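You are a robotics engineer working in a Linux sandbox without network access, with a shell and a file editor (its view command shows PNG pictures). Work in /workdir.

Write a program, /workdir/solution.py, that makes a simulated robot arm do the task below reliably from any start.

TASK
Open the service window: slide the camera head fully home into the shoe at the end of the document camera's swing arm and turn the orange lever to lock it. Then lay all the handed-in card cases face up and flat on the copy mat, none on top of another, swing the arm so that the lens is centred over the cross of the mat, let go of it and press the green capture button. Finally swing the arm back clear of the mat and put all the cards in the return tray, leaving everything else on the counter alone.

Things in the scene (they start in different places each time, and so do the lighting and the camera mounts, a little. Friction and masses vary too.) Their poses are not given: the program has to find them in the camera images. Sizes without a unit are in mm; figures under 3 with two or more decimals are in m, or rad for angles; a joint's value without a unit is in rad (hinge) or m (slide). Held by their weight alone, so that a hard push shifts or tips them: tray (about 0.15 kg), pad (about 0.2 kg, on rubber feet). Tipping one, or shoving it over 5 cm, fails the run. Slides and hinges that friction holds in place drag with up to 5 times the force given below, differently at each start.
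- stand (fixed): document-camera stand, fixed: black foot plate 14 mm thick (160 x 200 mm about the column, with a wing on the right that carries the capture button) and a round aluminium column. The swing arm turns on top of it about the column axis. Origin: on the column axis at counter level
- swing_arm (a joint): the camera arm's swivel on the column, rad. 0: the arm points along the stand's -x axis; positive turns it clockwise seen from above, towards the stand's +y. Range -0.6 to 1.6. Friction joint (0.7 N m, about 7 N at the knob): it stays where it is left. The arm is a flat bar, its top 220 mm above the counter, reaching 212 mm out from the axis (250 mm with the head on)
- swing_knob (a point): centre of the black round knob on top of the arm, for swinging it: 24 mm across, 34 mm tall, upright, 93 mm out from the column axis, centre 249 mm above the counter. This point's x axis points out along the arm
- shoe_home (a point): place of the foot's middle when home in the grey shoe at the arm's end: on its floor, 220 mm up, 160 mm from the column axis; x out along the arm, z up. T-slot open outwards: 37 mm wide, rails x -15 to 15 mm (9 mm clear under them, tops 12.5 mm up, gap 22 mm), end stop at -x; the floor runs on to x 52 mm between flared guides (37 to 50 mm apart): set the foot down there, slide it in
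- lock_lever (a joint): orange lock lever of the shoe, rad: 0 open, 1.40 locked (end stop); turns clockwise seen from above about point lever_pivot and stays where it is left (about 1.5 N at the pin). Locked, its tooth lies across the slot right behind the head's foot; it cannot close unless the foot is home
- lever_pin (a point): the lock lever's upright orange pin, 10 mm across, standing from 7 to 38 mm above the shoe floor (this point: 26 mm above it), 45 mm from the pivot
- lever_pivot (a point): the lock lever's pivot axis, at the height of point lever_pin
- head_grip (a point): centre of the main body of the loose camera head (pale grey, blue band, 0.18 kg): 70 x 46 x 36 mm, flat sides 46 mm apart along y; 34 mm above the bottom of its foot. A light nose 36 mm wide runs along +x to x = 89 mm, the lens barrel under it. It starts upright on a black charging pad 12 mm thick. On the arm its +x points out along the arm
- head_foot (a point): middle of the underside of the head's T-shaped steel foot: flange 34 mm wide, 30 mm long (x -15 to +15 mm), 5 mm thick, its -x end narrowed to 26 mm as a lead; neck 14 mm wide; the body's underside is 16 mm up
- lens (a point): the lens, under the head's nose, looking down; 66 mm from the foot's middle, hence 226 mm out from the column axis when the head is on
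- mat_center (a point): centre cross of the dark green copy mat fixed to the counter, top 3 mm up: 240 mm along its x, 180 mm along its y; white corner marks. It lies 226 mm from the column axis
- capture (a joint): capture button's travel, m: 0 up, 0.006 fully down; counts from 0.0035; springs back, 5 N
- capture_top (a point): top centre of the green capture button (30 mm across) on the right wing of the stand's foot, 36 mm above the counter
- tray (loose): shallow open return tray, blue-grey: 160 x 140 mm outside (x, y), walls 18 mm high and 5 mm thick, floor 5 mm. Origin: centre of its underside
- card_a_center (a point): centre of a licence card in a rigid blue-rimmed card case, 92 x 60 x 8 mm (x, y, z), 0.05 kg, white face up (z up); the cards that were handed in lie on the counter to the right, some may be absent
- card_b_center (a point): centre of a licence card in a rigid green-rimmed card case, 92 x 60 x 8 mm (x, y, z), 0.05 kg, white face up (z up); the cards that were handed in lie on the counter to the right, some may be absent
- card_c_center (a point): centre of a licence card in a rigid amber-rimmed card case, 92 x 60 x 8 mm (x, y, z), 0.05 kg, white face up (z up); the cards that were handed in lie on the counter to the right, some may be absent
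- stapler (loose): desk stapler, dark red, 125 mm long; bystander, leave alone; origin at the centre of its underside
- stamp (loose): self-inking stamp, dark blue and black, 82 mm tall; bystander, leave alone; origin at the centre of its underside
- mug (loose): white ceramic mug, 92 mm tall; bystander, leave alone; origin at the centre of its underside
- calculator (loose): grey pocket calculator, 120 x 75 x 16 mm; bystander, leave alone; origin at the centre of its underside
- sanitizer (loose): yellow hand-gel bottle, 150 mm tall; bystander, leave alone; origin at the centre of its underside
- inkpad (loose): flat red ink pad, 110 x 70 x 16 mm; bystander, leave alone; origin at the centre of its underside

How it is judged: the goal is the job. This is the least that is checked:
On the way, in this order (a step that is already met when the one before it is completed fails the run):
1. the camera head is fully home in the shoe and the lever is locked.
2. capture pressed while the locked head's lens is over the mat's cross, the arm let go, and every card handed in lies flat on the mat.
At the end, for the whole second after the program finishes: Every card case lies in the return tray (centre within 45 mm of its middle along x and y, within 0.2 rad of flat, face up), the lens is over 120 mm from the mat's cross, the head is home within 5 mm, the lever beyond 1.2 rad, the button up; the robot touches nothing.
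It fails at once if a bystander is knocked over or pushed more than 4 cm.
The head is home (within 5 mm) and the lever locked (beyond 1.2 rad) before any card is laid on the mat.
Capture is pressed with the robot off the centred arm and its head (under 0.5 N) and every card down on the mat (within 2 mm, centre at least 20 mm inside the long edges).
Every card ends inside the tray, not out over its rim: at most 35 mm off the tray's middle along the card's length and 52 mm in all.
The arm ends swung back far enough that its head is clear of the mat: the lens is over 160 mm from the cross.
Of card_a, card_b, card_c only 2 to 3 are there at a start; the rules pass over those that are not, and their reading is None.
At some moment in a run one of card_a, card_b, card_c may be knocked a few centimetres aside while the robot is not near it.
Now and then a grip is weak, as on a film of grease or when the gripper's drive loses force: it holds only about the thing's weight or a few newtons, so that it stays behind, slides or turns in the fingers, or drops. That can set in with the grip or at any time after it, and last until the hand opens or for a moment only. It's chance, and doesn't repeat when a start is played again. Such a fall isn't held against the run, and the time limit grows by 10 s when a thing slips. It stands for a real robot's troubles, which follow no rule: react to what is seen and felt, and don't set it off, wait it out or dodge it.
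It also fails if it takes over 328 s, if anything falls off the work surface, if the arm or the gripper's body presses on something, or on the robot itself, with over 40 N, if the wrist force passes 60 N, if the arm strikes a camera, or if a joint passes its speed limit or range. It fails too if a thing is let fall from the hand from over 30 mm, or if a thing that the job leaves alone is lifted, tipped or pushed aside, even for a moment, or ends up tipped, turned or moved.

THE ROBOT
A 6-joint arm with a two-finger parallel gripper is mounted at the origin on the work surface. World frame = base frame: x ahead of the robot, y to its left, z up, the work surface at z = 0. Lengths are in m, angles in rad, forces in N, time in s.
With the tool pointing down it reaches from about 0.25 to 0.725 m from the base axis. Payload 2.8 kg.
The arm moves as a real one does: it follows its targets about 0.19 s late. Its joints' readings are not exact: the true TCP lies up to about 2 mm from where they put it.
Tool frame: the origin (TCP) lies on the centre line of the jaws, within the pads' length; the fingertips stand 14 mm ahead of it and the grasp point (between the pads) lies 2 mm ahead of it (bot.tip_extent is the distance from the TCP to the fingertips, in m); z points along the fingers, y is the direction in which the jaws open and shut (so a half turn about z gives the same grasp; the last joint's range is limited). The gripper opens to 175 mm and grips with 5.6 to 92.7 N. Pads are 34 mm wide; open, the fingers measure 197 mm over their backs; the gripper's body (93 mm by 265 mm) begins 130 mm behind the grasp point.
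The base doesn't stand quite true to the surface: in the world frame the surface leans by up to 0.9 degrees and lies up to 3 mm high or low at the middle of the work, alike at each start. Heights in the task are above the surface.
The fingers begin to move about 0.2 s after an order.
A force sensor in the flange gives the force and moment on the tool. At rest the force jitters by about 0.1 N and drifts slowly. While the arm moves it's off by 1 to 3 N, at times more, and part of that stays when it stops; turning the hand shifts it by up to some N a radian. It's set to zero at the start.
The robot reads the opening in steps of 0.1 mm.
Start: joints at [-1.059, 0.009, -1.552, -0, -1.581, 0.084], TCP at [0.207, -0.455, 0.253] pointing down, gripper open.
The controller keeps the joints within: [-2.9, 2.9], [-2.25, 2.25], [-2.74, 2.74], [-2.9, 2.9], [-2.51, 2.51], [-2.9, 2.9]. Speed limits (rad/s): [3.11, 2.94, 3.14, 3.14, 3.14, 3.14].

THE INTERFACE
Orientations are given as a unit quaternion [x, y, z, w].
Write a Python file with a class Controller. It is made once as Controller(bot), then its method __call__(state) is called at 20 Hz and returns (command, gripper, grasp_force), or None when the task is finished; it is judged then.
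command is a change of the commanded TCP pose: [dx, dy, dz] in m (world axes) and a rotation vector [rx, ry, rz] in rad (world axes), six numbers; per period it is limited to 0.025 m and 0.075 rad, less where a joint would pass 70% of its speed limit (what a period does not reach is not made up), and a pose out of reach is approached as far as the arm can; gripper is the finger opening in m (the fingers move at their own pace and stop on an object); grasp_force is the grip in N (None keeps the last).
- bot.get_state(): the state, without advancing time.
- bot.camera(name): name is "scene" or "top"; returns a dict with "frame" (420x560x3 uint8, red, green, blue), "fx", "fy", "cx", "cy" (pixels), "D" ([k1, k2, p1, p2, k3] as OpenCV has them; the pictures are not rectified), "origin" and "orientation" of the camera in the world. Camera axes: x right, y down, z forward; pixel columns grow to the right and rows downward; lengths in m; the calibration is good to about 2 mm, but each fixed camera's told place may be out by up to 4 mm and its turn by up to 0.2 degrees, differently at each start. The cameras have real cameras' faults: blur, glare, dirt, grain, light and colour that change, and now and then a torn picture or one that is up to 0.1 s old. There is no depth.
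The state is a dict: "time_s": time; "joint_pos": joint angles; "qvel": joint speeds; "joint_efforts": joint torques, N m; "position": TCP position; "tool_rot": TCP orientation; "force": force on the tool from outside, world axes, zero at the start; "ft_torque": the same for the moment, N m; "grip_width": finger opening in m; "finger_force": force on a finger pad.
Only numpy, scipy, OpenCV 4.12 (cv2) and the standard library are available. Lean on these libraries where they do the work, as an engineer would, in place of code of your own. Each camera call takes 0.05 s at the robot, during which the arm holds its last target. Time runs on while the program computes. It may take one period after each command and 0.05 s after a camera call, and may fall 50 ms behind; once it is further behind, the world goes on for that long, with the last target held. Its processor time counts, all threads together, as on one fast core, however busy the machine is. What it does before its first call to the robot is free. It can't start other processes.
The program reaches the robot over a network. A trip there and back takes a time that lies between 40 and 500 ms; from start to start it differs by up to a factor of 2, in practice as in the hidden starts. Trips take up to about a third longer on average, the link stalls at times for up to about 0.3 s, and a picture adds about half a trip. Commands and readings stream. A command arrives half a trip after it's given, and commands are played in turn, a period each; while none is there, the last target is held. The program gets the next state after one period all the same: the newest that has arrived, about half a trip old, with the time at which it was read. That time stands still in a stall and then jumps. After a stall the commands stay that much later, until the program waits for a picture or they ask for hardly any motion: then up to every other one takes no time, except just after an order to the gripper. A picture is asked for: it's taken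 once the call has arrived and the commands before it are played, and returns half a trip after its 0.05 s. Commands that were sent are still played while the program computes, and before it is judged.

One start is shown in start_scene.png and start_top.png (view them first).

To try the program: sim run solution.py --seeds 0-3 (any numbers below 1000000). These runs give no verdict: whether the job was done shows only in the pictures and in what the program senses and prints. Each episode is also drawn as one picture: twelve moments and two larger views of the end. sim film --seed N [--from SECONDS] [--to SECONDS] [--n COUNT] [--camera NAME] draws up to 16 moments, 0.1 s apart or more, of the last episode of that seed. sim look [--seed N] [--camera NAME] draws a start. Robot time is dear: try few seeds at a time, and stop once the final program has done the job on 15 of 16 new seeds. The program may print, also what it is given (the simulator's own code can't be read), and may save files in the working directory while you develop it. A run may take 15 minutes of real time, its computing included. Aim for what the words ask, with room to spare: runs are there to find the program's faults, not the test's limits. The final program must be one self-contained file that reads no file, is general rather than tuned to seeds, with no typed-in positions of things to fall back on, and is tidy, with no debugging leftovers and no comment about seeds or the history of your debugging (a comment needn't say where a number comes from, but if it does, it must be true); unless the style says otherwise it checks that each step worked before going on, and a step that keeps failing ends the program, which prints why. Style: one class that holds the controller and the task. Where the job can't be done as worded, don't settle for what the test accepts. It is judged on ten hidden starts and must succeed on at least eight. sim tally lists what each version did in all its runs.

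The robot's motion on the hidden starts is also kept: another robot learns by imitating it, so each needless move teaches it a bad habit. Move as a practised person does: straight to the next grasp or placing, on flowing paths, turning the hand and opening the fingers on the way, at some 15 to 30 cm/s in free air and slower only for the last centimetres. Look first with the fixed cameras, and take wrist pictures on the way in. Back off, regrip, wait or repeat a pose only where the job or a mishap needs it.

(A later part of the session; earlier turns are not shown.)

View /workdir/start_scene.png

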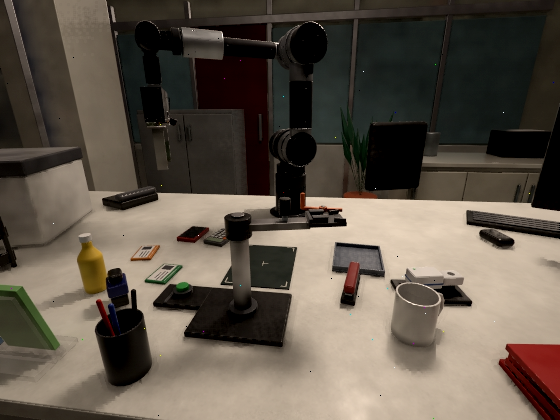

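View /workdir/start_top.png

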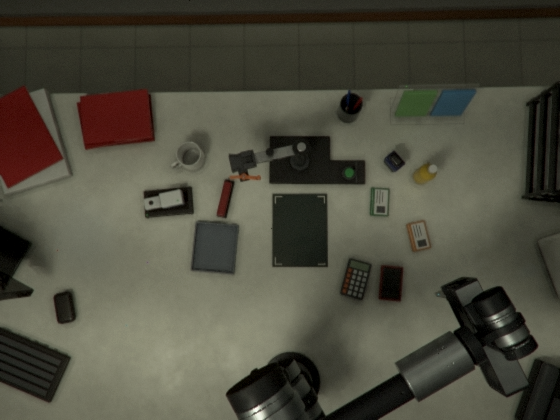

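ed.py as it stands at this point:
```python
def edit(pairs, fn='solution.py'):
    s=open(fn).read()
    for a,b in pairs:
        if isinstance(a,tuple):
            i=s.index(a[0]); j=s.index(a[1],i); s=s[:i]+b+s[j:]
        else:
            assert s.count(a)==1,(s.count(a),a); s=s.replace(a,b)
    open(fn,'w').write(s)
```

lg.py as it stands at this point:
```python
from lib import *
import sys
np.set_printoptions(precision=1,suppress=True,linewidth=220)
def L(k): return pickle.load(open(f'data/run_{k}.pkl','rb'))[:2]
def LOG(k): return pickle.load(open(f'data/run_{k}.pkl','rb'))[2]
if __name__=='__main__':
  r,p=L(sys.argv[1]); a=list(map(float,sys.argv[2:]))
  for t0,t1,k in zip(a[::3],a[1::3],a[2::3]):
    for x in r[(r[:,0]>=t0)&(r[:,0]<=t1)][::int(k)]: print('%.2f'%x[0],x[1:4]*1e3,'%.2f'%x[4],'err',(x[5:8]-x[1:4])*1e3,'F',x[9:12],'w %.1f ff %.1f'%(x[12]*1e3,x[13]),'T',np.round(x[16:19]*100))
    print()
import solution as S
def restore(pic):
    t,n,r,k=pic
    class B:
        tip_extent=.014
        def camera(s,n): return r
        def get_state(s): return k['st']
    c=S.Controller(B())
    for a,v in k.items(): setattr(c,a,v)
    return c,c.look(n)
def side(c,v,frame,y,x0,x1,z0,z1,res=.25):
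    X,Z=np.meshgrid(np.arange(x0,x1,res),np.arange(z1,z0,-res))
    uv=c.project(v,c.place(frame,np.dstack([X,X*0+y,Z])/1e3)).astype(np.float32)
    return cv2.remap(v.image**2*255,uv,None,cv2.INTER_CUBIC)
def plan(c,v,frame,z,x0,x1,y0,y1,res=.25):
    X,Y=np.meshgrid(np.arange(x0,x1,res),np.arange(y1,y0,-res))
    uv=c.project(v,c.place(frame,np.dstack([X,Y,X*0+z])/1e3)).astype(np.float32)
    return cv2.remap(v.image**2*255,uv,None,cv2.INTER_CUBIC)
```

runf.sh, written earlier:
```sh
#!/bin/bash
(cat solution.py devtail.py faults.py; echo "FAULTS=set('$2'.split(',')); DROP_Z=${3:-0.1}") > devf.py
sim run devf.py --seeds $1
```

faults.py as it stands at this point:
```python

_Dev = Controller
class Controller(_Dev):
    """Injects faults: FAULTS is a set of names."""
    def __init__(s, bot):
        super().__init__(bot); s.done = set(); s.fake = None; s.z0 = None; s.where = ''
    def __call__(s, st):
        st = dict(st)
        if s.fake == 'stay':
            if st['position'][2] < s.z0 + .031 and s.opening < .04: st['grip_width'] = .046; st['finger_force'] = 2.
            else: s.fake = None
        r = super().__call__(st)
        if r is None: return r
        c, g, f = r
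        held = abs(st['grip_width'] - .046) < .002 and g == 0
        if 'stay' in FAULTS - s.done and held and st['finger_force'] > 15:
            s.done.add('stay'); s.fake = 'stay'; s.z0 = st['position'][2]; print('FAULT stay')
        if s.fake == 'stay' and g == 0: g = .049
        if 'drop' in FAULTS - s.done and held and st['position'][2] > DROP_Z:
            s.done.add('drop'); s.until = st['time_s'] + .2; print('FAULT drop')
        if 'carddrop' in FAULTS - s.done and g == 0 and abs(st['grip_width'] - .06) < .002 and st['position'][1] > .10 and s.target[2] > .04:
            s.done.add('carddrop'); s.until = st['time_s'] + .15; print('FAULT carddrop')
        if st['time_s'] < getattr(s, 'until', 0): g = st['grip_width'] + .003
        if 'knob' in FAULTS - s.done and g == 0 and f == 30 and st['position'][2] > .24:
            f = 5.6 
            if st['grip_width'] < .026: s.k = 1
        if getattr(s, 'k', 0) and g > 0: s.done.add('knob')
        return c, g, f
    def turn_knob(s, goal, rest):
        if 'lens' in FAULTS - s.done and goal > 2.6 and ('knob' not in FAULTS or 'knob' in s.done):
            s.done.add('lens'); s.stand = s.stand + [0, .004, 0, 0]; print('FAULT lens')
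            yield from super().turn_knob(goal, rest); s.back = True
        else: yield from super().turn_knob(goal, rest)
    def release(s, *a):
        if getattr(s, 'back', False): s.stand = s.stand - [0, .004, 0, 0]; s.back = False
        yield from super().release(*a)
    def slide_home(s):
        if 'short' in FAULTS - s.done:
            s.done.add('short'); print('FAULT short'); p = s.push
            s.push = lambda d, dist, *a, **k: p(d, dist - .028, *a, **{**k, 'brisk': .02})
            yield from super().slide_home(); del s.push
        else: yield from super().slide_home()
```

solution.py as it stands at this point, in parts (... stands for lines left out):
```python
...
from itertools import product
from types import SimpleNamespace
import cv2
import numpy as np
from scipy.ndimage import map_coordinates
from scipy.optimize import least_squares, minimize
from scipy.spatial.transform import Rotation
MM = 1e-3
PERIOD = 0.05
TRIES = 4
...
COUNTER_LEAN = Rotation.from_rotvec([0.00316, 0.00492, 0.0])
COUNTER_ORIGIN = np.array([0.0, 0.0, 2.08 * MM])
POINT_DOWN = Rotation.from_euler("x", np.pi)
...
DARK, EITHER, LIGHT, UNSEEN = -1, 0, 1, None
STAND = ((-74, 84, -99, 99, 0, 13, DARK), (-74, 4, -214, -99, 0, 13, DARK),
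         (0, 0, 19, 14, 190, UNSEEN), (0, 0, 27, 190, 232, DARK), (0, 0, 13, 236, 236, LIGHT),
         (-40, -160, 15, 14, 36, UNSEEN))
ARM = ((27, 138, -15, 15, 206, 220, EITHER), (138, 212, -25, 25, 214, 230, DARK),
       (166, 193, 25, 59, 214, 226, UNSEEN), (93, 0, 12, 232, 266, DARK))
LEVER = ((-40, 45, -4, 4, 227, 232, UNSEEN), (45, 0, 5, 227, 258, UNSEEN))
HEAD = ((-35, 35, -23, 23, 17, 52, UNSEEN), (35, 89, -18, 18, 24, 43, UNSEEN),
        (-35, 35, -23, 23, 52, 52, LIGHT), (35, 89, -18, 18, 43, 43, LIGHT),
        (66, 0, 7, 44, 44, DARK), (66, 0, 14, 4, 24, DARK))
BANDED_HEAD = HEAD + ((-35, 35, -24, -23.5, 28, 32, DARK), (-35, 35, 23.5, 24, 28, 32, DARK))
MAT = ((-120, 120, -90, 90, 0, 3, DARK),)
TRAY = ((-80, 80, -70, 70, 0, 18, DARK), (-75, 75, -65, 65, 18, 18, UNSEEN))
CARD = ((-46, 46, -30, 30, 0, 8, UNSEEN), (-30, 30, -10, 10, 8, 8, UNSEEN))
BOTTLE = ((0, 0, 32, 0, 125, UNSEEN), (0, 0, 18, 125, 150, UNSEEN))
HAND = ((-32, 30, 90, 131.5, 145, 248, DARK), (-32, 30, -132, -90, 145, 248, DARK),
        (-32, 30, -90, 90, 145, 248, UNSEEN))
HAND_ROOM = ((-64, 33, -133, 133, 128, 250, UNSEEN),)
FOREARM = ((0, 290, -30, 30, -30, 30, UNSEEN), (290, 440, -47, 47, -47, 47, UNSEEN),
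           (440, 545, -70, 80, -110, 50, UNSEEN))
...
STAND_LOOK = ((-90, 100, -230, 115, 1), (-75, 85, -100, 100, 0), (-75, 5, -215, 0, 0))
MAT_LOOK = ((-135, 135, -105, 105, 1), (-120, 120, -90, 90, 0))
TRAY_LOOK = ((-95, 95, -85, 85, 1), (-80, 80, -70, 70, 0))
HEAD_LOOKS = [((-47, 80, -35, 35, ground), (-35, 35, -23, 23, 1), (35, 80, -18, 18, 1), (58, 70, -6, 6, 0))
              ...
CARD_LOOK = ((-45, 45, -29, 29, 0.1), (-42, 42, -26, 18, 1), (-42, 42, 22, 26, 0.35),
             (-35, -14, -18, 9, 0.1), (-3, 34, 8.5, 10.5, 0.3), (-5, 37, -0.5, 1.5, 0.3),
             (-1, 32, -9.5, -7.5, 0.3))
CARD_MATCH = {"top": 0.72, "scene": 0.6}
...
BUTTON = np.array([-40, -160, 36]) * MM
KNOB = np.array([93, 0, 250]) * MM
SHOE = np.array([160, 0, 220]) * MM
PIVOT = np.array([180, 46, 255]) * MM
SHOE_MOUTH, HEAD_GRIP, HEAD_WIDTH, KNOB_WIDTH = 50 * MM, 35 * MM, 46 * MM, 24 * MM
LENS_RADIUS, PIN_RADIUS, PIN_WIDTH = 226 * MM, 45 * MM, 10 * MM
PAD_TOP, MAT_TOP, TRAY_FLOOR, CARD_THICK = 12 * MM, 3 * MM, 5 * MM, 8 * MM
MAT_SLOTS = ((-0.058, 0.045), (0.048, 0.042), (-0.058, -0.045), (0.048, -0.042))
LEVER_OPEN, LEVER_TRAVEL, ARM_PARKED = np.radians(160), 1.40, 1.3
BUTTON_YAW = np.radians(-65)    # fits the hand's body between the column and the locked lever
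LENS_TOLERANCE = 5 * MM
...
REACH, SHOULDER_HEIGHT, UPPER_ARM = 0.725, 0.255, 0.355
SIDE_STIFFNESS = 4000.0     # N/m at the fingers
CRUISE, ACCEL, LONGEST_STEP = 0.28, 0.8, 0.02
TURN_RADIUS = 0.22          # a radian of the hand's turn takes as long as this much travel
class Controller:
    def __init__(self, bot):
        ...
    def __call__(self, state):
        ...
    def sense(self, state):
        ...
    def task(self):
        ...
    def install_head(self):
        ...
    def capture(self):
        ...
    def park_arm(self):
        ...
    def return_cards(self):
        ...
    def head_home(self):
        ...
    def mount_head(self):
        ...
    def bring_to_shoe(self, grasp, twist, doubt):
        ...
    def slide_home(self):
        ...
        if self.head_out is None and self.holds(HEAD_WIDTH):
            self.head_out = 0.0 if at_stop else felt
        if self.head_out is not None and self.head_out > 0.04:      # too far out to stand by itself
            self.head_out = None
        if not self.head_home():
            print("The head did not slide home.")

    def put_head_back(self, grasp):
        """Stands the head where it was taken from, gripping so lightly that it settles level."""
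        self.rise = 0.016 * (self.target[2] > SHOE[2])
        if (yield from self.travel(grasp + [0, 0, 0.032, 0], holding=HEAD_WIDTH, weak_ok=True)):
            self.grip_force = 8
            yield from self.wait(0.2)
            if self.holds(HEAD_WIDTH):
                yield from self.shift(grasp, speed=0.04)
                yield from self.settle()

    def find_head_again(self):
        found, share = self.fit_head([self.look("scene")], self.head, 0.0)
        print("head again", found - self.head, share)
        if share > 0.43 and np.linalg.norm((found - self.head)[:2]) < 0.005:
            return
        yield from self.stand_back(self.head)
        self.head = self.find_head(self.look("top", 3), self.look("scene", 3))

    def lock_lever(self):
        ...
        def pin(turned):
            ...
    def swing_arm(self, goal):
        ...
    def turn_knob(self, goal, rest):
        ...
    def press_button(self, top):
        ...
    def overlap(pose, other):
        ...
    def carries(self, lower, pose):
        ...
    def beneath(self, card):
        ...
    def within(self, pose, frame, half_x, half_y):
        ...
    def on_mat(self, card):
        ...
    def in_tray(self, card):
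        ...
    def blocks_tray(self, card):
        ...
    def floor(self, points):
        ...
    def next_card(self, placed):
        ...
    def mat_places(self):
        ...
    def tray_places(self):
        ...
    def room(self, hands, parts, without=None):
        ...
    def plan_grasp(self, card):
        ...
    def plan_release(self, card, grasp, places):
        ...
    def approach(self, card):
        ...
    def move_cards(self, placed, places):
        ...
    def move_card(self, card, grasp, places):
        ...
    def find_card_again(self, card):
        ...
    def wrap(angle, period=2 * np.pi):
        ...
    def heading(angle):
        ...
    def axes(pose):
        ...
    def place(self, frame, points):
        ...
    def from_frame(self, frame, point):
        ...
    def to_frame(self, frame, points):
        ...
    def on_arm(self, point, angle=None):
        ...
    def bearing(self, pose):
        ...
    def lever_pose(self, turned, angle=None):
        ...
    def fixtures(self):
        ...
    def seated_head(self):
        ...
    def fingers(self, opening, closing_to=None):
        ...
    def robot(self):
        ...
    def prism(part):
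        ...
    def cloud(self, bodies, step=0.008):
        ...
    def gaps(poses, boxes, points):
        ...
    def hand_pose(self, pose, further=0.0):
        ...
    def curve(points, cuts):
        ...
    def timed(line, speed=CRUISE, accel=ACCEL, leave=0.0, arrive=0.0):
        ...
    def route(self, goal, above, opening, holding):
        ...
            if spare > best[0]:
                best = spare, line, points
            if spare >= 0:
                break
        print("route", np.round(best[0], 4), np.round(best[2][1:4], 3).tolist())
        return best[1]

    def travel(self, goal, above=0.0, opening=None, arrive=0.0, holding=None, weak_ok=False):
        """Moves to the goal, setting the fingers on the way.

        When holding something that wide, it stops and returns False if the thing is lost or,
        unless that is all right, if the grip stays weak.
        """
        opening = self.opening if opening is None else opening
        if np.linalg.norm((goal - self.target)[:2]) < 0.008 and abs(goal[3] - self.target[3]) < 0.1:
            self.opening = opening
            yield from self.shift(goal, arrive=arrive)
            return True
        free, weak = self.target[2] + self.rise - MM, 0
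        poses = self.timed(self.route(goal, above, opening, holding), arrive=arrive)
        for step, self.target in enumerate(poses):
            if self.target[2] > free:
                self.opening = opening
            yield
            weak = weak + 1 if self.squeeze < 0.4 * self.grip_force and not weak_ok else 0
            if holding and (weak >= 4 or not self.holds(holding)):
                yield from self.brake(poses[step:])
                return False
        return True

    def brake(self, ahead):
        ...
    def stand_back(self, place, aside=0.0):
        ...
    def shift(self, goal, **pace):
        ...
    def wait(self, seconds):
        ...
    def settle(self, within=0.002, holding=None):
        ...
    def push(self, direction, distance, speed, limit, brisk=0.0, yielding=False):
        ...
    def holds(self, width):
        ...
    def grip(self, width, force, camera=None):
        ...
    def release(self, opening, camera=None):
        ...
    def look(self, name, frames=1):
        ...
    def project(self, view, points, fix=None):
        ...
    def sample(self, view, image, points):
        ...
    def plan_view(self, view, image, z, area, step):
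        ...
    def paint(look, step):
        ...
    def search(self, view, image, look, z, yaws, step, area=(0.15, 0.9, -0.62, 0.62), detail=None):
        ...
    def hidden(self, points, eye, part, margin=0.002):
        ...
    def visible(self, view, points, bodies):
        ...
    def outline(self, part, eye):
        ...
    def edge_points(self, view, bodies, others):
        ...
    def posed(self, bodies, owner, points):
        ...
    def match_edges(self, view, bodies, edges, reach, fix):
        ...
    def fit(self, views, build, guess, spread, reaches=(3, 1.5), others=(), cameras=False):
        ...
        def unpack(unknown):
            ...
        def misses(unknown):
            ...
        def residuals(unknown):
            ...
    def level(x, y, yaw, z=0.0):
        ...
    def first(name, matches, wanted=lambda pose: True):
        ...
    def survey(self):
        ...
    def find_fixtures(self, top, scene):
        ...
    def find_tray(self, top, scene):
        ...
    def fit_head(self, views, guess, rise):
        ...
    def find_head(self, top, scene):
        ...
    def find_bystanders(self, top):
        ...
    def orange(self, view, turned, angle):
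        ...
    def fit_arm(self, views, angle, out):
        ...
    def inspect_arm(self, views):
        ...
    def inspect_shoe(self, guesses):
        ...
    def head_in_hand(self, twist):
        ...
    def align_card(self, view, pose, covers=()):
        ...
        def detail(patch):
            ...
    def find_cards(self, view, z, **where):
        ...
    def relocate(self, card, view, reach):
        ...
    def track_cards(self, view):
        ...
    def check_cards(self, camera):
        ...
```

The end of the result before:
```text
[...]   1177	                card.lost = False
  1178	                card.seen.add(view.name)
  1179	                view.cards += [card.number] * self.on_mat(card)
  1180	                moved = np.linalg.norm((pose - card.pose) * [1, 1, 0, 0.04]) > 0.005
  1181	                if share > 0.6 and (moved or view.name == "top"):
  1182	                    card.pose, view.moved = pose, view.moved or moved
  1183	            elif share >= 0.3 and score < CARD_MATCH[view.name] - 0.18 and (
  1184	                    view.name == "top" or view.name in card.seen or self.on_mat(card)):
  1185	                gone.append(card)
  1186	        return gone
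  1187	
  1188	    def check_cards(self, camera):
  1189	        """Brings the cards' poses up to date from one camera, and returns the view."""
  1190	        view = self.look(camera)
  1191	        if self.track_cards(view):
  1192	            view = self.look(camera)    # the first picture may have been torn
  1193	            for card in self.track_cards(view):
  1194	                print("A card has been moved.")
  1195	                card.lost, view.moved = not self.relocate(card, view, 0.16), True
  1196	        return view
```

```bash
cd /workdir && cat > e1.py <<'EOF'
from ed import edit
edit([
(('    def put_head_back(self, grasp):','    def find_head_again'),
'''    def put_head_back(self, grasp):
        """Stands the head where it was taken from, gripping so lightly that it settles level."""
        self.rise = 0.016 * (self.target[2] > SHOE[2])
        if (yield from self.travel(grasp + [0, 0, 0.035, 0], holding=HEAD_WIDTH, weak_ok=True)):
            self.grip_force = 8
            yield from self.settle()
            yield from self.wait(0.2)
            if self.holds(HEAD_WIDTH):
                yield from self.travel(grasp, holding=HEAD_WIDTH, weak_ok=True, speed=0.04)
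                yield from self.settle()

'''),
(('    def travel(self, goal','            if self.target[2] > free:'),
'''    def travel(self, goal, above=0.0, opening=None, holding=None, weak_ok=False, **pace):
        """Moves to the goal, setting the fingers on the way.

        When holding something that wide, it stops and returns False if the thing is lost or,
        unless that is all right, if the grip stays weak.
        """
        opening = self.opening if opening is None else opening
        if np.linalg.norm((goal - self.target)[:2]) < 0.008 and abs(goal[3] - self.target[3]) < 0.1:
            line, free = self.curve([self.target, goal], []), 0.0
        else:
            line, free = self.route(goal, above, opening, holding), self.target[2] + self.rise - MM
        poses, weak = self.timed(line, **pace), 0
        for step, self.target in enumerate(poses):
'''),
])
edit([("""            if st['position'][2] < s.z0 + .031 and s.opening < .04: st['grip_width'] = .046; st['finger_force'] = 2.
            else: s.fake = None
""","""            if st['position'][2] < s.z0 + .031 and s.opening < .04: st['grip_width'] = .046; st['finger_force'] = 2.
            else: s.fake = 'gone'
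        if s.fake == 'gone':
            if s.opening < .04: st['grip_width'] = min(st['grip_width'], .03)
            else: s.fake = None
""")],'faults.py')
EOF
python3 e1.py && ./runf.sh 2 stay,short,knob,lens
```

```text
seed 2: ran (103.2 s, 0.71 s of it while the program computed)
  peaks (forces smoothed over 0.04 s; joint_speed as a share of its limit): {'wrist_N': 20.56, 'joint_speed': 0.41}
  printed:
    0.00 head [0.591 0.387 0.012 1.662] 0.599
    6.42 FAULT stay
    6.87 The grip on the head has given way.
    7.62 head again [ 0.001 -0.001  0.    -0.058] 0.525
    11.13 in hand -0.899 -1.021 0.021 0.784
    12.43 floor True [ 0.24  -0.825 -0.372 -0.752]
    12.43 FAULT short
    14.23 home False 22.053 [22.958  0.584 36.482]
    14.28 shoe [-0.019  0.018] 0.760
    14.28 The head did not slide home.
    20.55 home True 0.000 [-2.963  0.264 35.979]
    20.59 shoe [-0.02  -0.003] 0.696
    25.74 lever True 4.533 1.327
    28.36 inspect [-0.021 -0.001] 0.503
    28.36 lever seen 1.400
    46.68 knob [-5.163 -1.752  2.026] [-0.062  0.833  0.854]
    47.99 swung -0.794 [ 6.607 10.856 -1.512]
    48.31 The knob slipped.
    49.22 knob [ 1.361 -1.395 -0.018] [-0.216  0.7    0.59 ]
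    49.22 FAULT lens
    51.52 swung -0.002 [-1.044 16.97   9.898]
    54.08 inspect [-0.047 -0.002] 0.697
    54.08 lens -11.012
    54.08 The lens is off the cross.
    57.17 knob [ 0.488 -3.992  1.998] [-0.174  0.63   1.123]
    58.73 swung -0.003 [-3.194 15.946  6.892]
    58.78 A card has been moved.
    58.78 A card has left its place on the mat.
    59.23 A card has been moved.
    59.23   moved 1 [-24.764  28.539  -0.    -42.608]
    59.66 knob [-0.502 -0.452  1.513] [-0.1    0.2    0.756]
    62.06 swung 0.003 [-15.928  -6.448  11.605]
    70.38 knob [-0.318 -0.393  2.23 ] [-0.421 -0.138  0.986]
    73.28 swung -0.003 [-6.792 18.401  4.066]
    75.85 inspect [-0.009 -0.002] 0.647
    75.85 lens -2.648
    77.18 button 4.897 4.605
    80.47 knob [ 0.177 -5.263  3.208] [-0.127  0.807  1.122]
    82.97 swung 0.001 [-15.638  -5.249   2.328]
    101.76 Done: the cards are captured and lie in the tray.
    log 389718
seed 2 drawn, picture: /workdir/pics/film_34_2.png
1 run
```

```bash
cd /workdir && ./runf.sh 4 drop,carddrop 0.07
```

```text
seed 4: ran (13.47 s, 0.94 s of it while the program computed)
  peaks (forces smoothed over 0.04 s; joint_speed as a share of its limit): {'wrist_N': 4.1, 'joint_speed': 0.37}
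  printed:
    0.00 head [0.578 0.399 0.013 1.603] 0.638
    7.51 FAULT drop
    8.26 The grip on the head has given way.
    8.95 head again [-0.    -0.001  0.    -0.053] 0.244
    11.18 head [ 0.818 -0.069  0.007  1.541] 0.222
    11.18 head [0.824 0.381 0.012 4.87 ] 0.051
    11.18 head [ 0.614 -0.073  0.012  1.428] 0.169
    11.18 head [ 0.751 -0.015  0.013  1.69 ] 0.109
    11.18 head [ 0.816 -0.074  0.004  1.48 ] 0.214
    11.18 head [ 0.313  0.206 -0.002  6.205] 0.085
    11.18 head [ 0.605  0.123 -0.001  6.025] 0.050
    11.18 head [0.822 0.38  0.001 4.768] 0.024
    11.18 Stopped: the camera head is not to be seen standing upright.
    log 382328
seed 4 drawn, picture: /workdir/pics/film_35_4.png
1 run
```

```bash
cd /workdir && sim film --seed 4 --from 7.4 --to 11 --n 9 --camera scene; python3 lg.py 382328 7.4 9 2; python3 - <<'EOF'
from lg import *
r,p=L('382328')
ims=[x[2]['frame'] for x in p[-6:]]
cv2.imwrite('pics/a.png',cv2.resize(np.hstack([ims[0],ims[-1]])[...,::-1],None,fx=1.6,fy=1.6))
EOF
```

View /workdir/pics/a.png

```text
picture: /workdir/pics/part_0_4.png
7.41 [576.2 397.6  56.2] 1.60 err [ 15.  -23.4  77.4] F [ 5.6  2.1 -4.8] w 46.1 ff 19.9 T [  3. -14.   7.]
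7.51 [577.3 398.4  72.7] 1.61 err [ 20.8 -37.7  84.3] F [ 5.3  3.5 -2.7] w 46.1 ff 19.9 T [ 22. -12.   6.]
7.61 [580.1 394.9  92.9] 1.61 err [ 25.2 -48.3  86.9] F [ 5.3  4.1 -1.7] w 46.1 ff 19.9 T [ 21. -12.   7.]
7.71 [585.2 386.  114.9] 1.62 err [ 27.6 -54.2  87.1] F [ 6.8  3.2 -1.3] w 46.1 ff 19.9 T [ 14. -14.   8.]
7.81 [591.6 374.2 137.9] 1.62 err [ 29.2 -58.1  85.6] F [ 6.5  2.7 -2.8] w 46.1 ff 19.9 T [ 10. -16.   7.]
7.91 [598.7 361.  161.1] 1.63 err [ 30.7 -61.8  82.6] F [ 5.9  4.4 -0.2] w 47.9 ff 0.0 T [ 11. -16.   7.]
8.01 [606.2 347.  184.1] 1.63 err [ 31.4 -63.8  75.5] F [5.5 3.6 0. ] w 49.0 ff 0.0 T [ 10. -16.   6.]
8.11 [613.9 332.1 206.7] 1.64 err [ 29.2 -59.9  61.6] F [ 5.1  2.8 -1.3] w 43.6 ff 0.0 T [ 10. -17.   7.]
8.20 [621.6 317.7 228.3] 1.64 err [ 24.1 -50.6  43.5] F [5.8 1.8 0.2] w 23.7 ff 0.0 T [  9. -16.   7.]
8.31 [630.8 300.4 249.6] 1.65 err [ 14.9 -33.2  22.3] F [6.8 3.  1.3] w 3.4 ff 0.0 T [  3. -19.   6.]
8.41 [637.9 286.3 263. ] 1.65 err [  7.8 -19.1   8.8] F [4.6 2.  0.7] w 0.5 ff 0.0 T [ -0. -20.   8.]
8.51 [642.6 276.4 270.5] 1.66 err [ 3.1 -9.2  1.3] F [5.3 2.2 0.4] w 0.4 ff 0.0 T [ -2. -22.   7.]
8.61 [644.5 271.2 272.5] 1.66 err [ 1.3 -4.  -0.7] F [5.9 2.  0. ] w 0.4 ff 0.0 T [  2. -20.   6.]
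8.71 [644.8 269.2 272.3] 1.66 err [ 0.9 -2.  -0.5] F [5.8 2.8 0. ] w 0.4 ff 0.0 T [  7. -18.   7.]
8.81 [645.  268.5 272.3] 1.66 err [ 0.7 -1.3 -0.5] F [ 5.5  2.6 -0.1] w 0.4 ff 0.0 T [  8. -16.   7.]
8.91 [645.2 268.1 272.4] 1.66 err [ 0.5 -0.9 -0.6] F [5.7 3.  0.3] w 0.4 ff 0.0 T [  8. -18.   8.]
```

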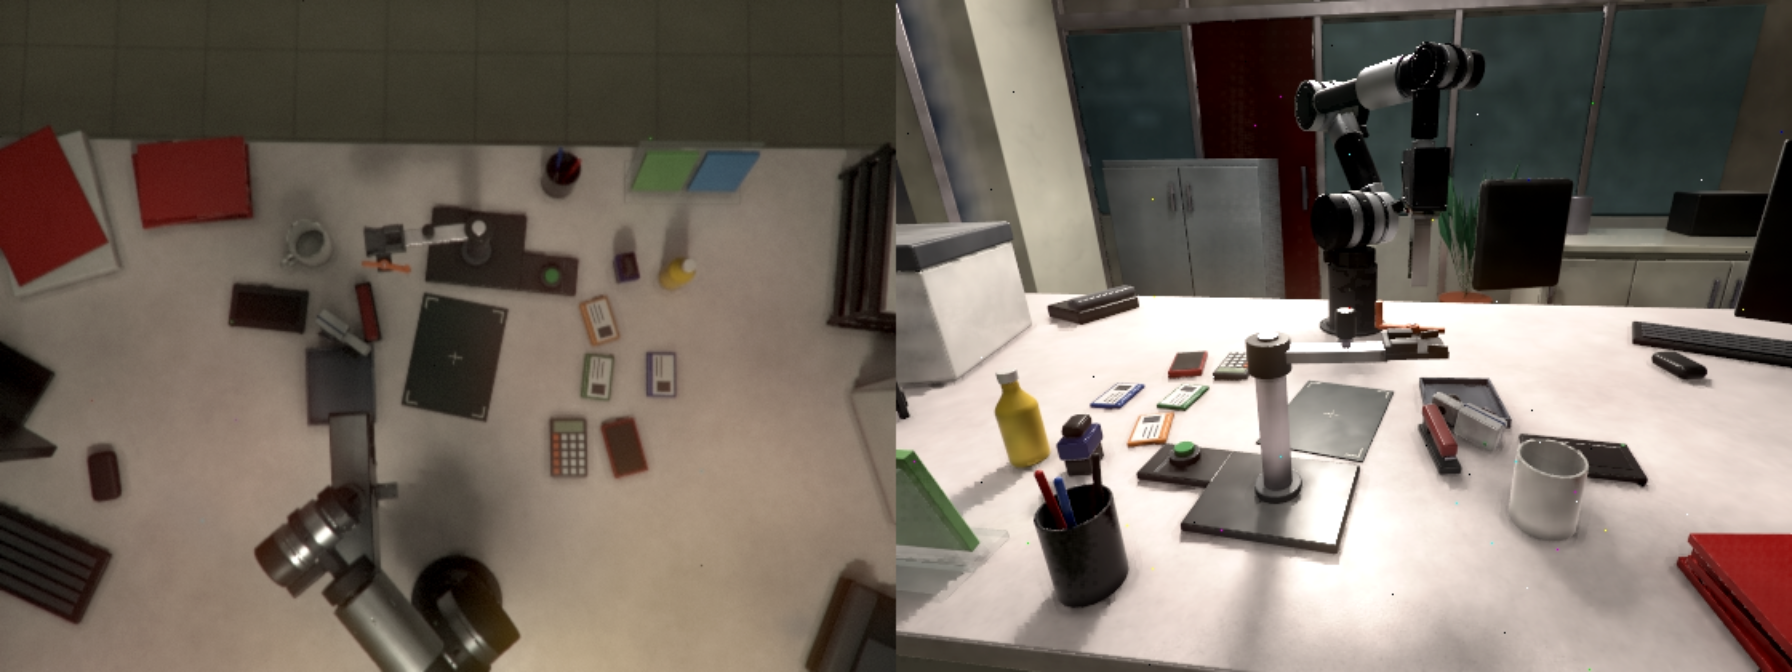

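```bash
cd /workdir && cp data/run_382328.pkl data/drop0.pkl; ./runf.sh 5 drop 0.05 | tail -14; cp data/run_390859.pkl data/drop1.pkl; ./runf.sh 6 drop 0.13 | tail -14; cp data/run_418622.pkl data/drop2.pkl; python3 - <<'EOF'
from lg import *
rows=[]
for k in (1,2):
    r,p=pickle.load(open(f'data/drop{k}.pkl','rb'))[:2]
    ims=[x[2]['frame'] for x in p[-6:]]
    rows.append(np.hstack([ims[0],ims[-1]]))
cv2.imwrite('pics/a.png',cv2.resize(np.vstack(rows)[...,::-1],None,fx=1.6,fy=1.6))
EOF
```

View /workdir/pics/a.png

```text
    24.40 lever True 1.997 1.529
    27.16 inspect [ 0.014 -0.001] 0.603
    27.16 lever seen 1.400
    41.30 knob [0.201 0.136 2.18 ] [-0.021 -0.295  1.023]
    43.85 swung -0.003 [1.713 9.939 3.111]
    46.40 inspect [ 0.001 -0.001] 0.653
    46.40 lens -0.535
    47.82 button 4.773 4.462
    51.08 knob [-0.384 -1.817  1.992] [-0.295  0.159  1.013]
    53.33 swung 0.002 [-9.057 -2.745  1.354]
    66.10 Done: the cards are captured and lie in the tray.
    log 390859
seed 5 drawn, picture: /workdir/pics/film_36_5.png
1 run
    7.74 The grip on the head has given way.
    8.39 head again [ 0.005  0.     0.    -0.101] 0.150
    10.59 head [0.825 0.212 0.012 1.441] 0.044
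    10.59 head [ 0.727 -0.027  0.014  1.81 ] 0.193
    10.59 head [ 0.6   -0.021  0.012  4.761] 0.178
    10.59 head [0.817 0.    0.014 1.673] 0.112
    10.59 head [ 0.48   0.391 -0.     2.99 ] 0.000
    10.59 head [ 0.379  0.28  -0.001  4.569] 0.148
    10.59 head [0.822 0.023 0.002 4.728] 0.060
    10.59 head [ 0.824  0.225 -0.     4.802] 0.008
    10.59 Stopped: the camera head is not to be seen standing upright.
    log 418622
seed 6 drawn, picture: /workdir/pics/film_37_6.png
1 run
```

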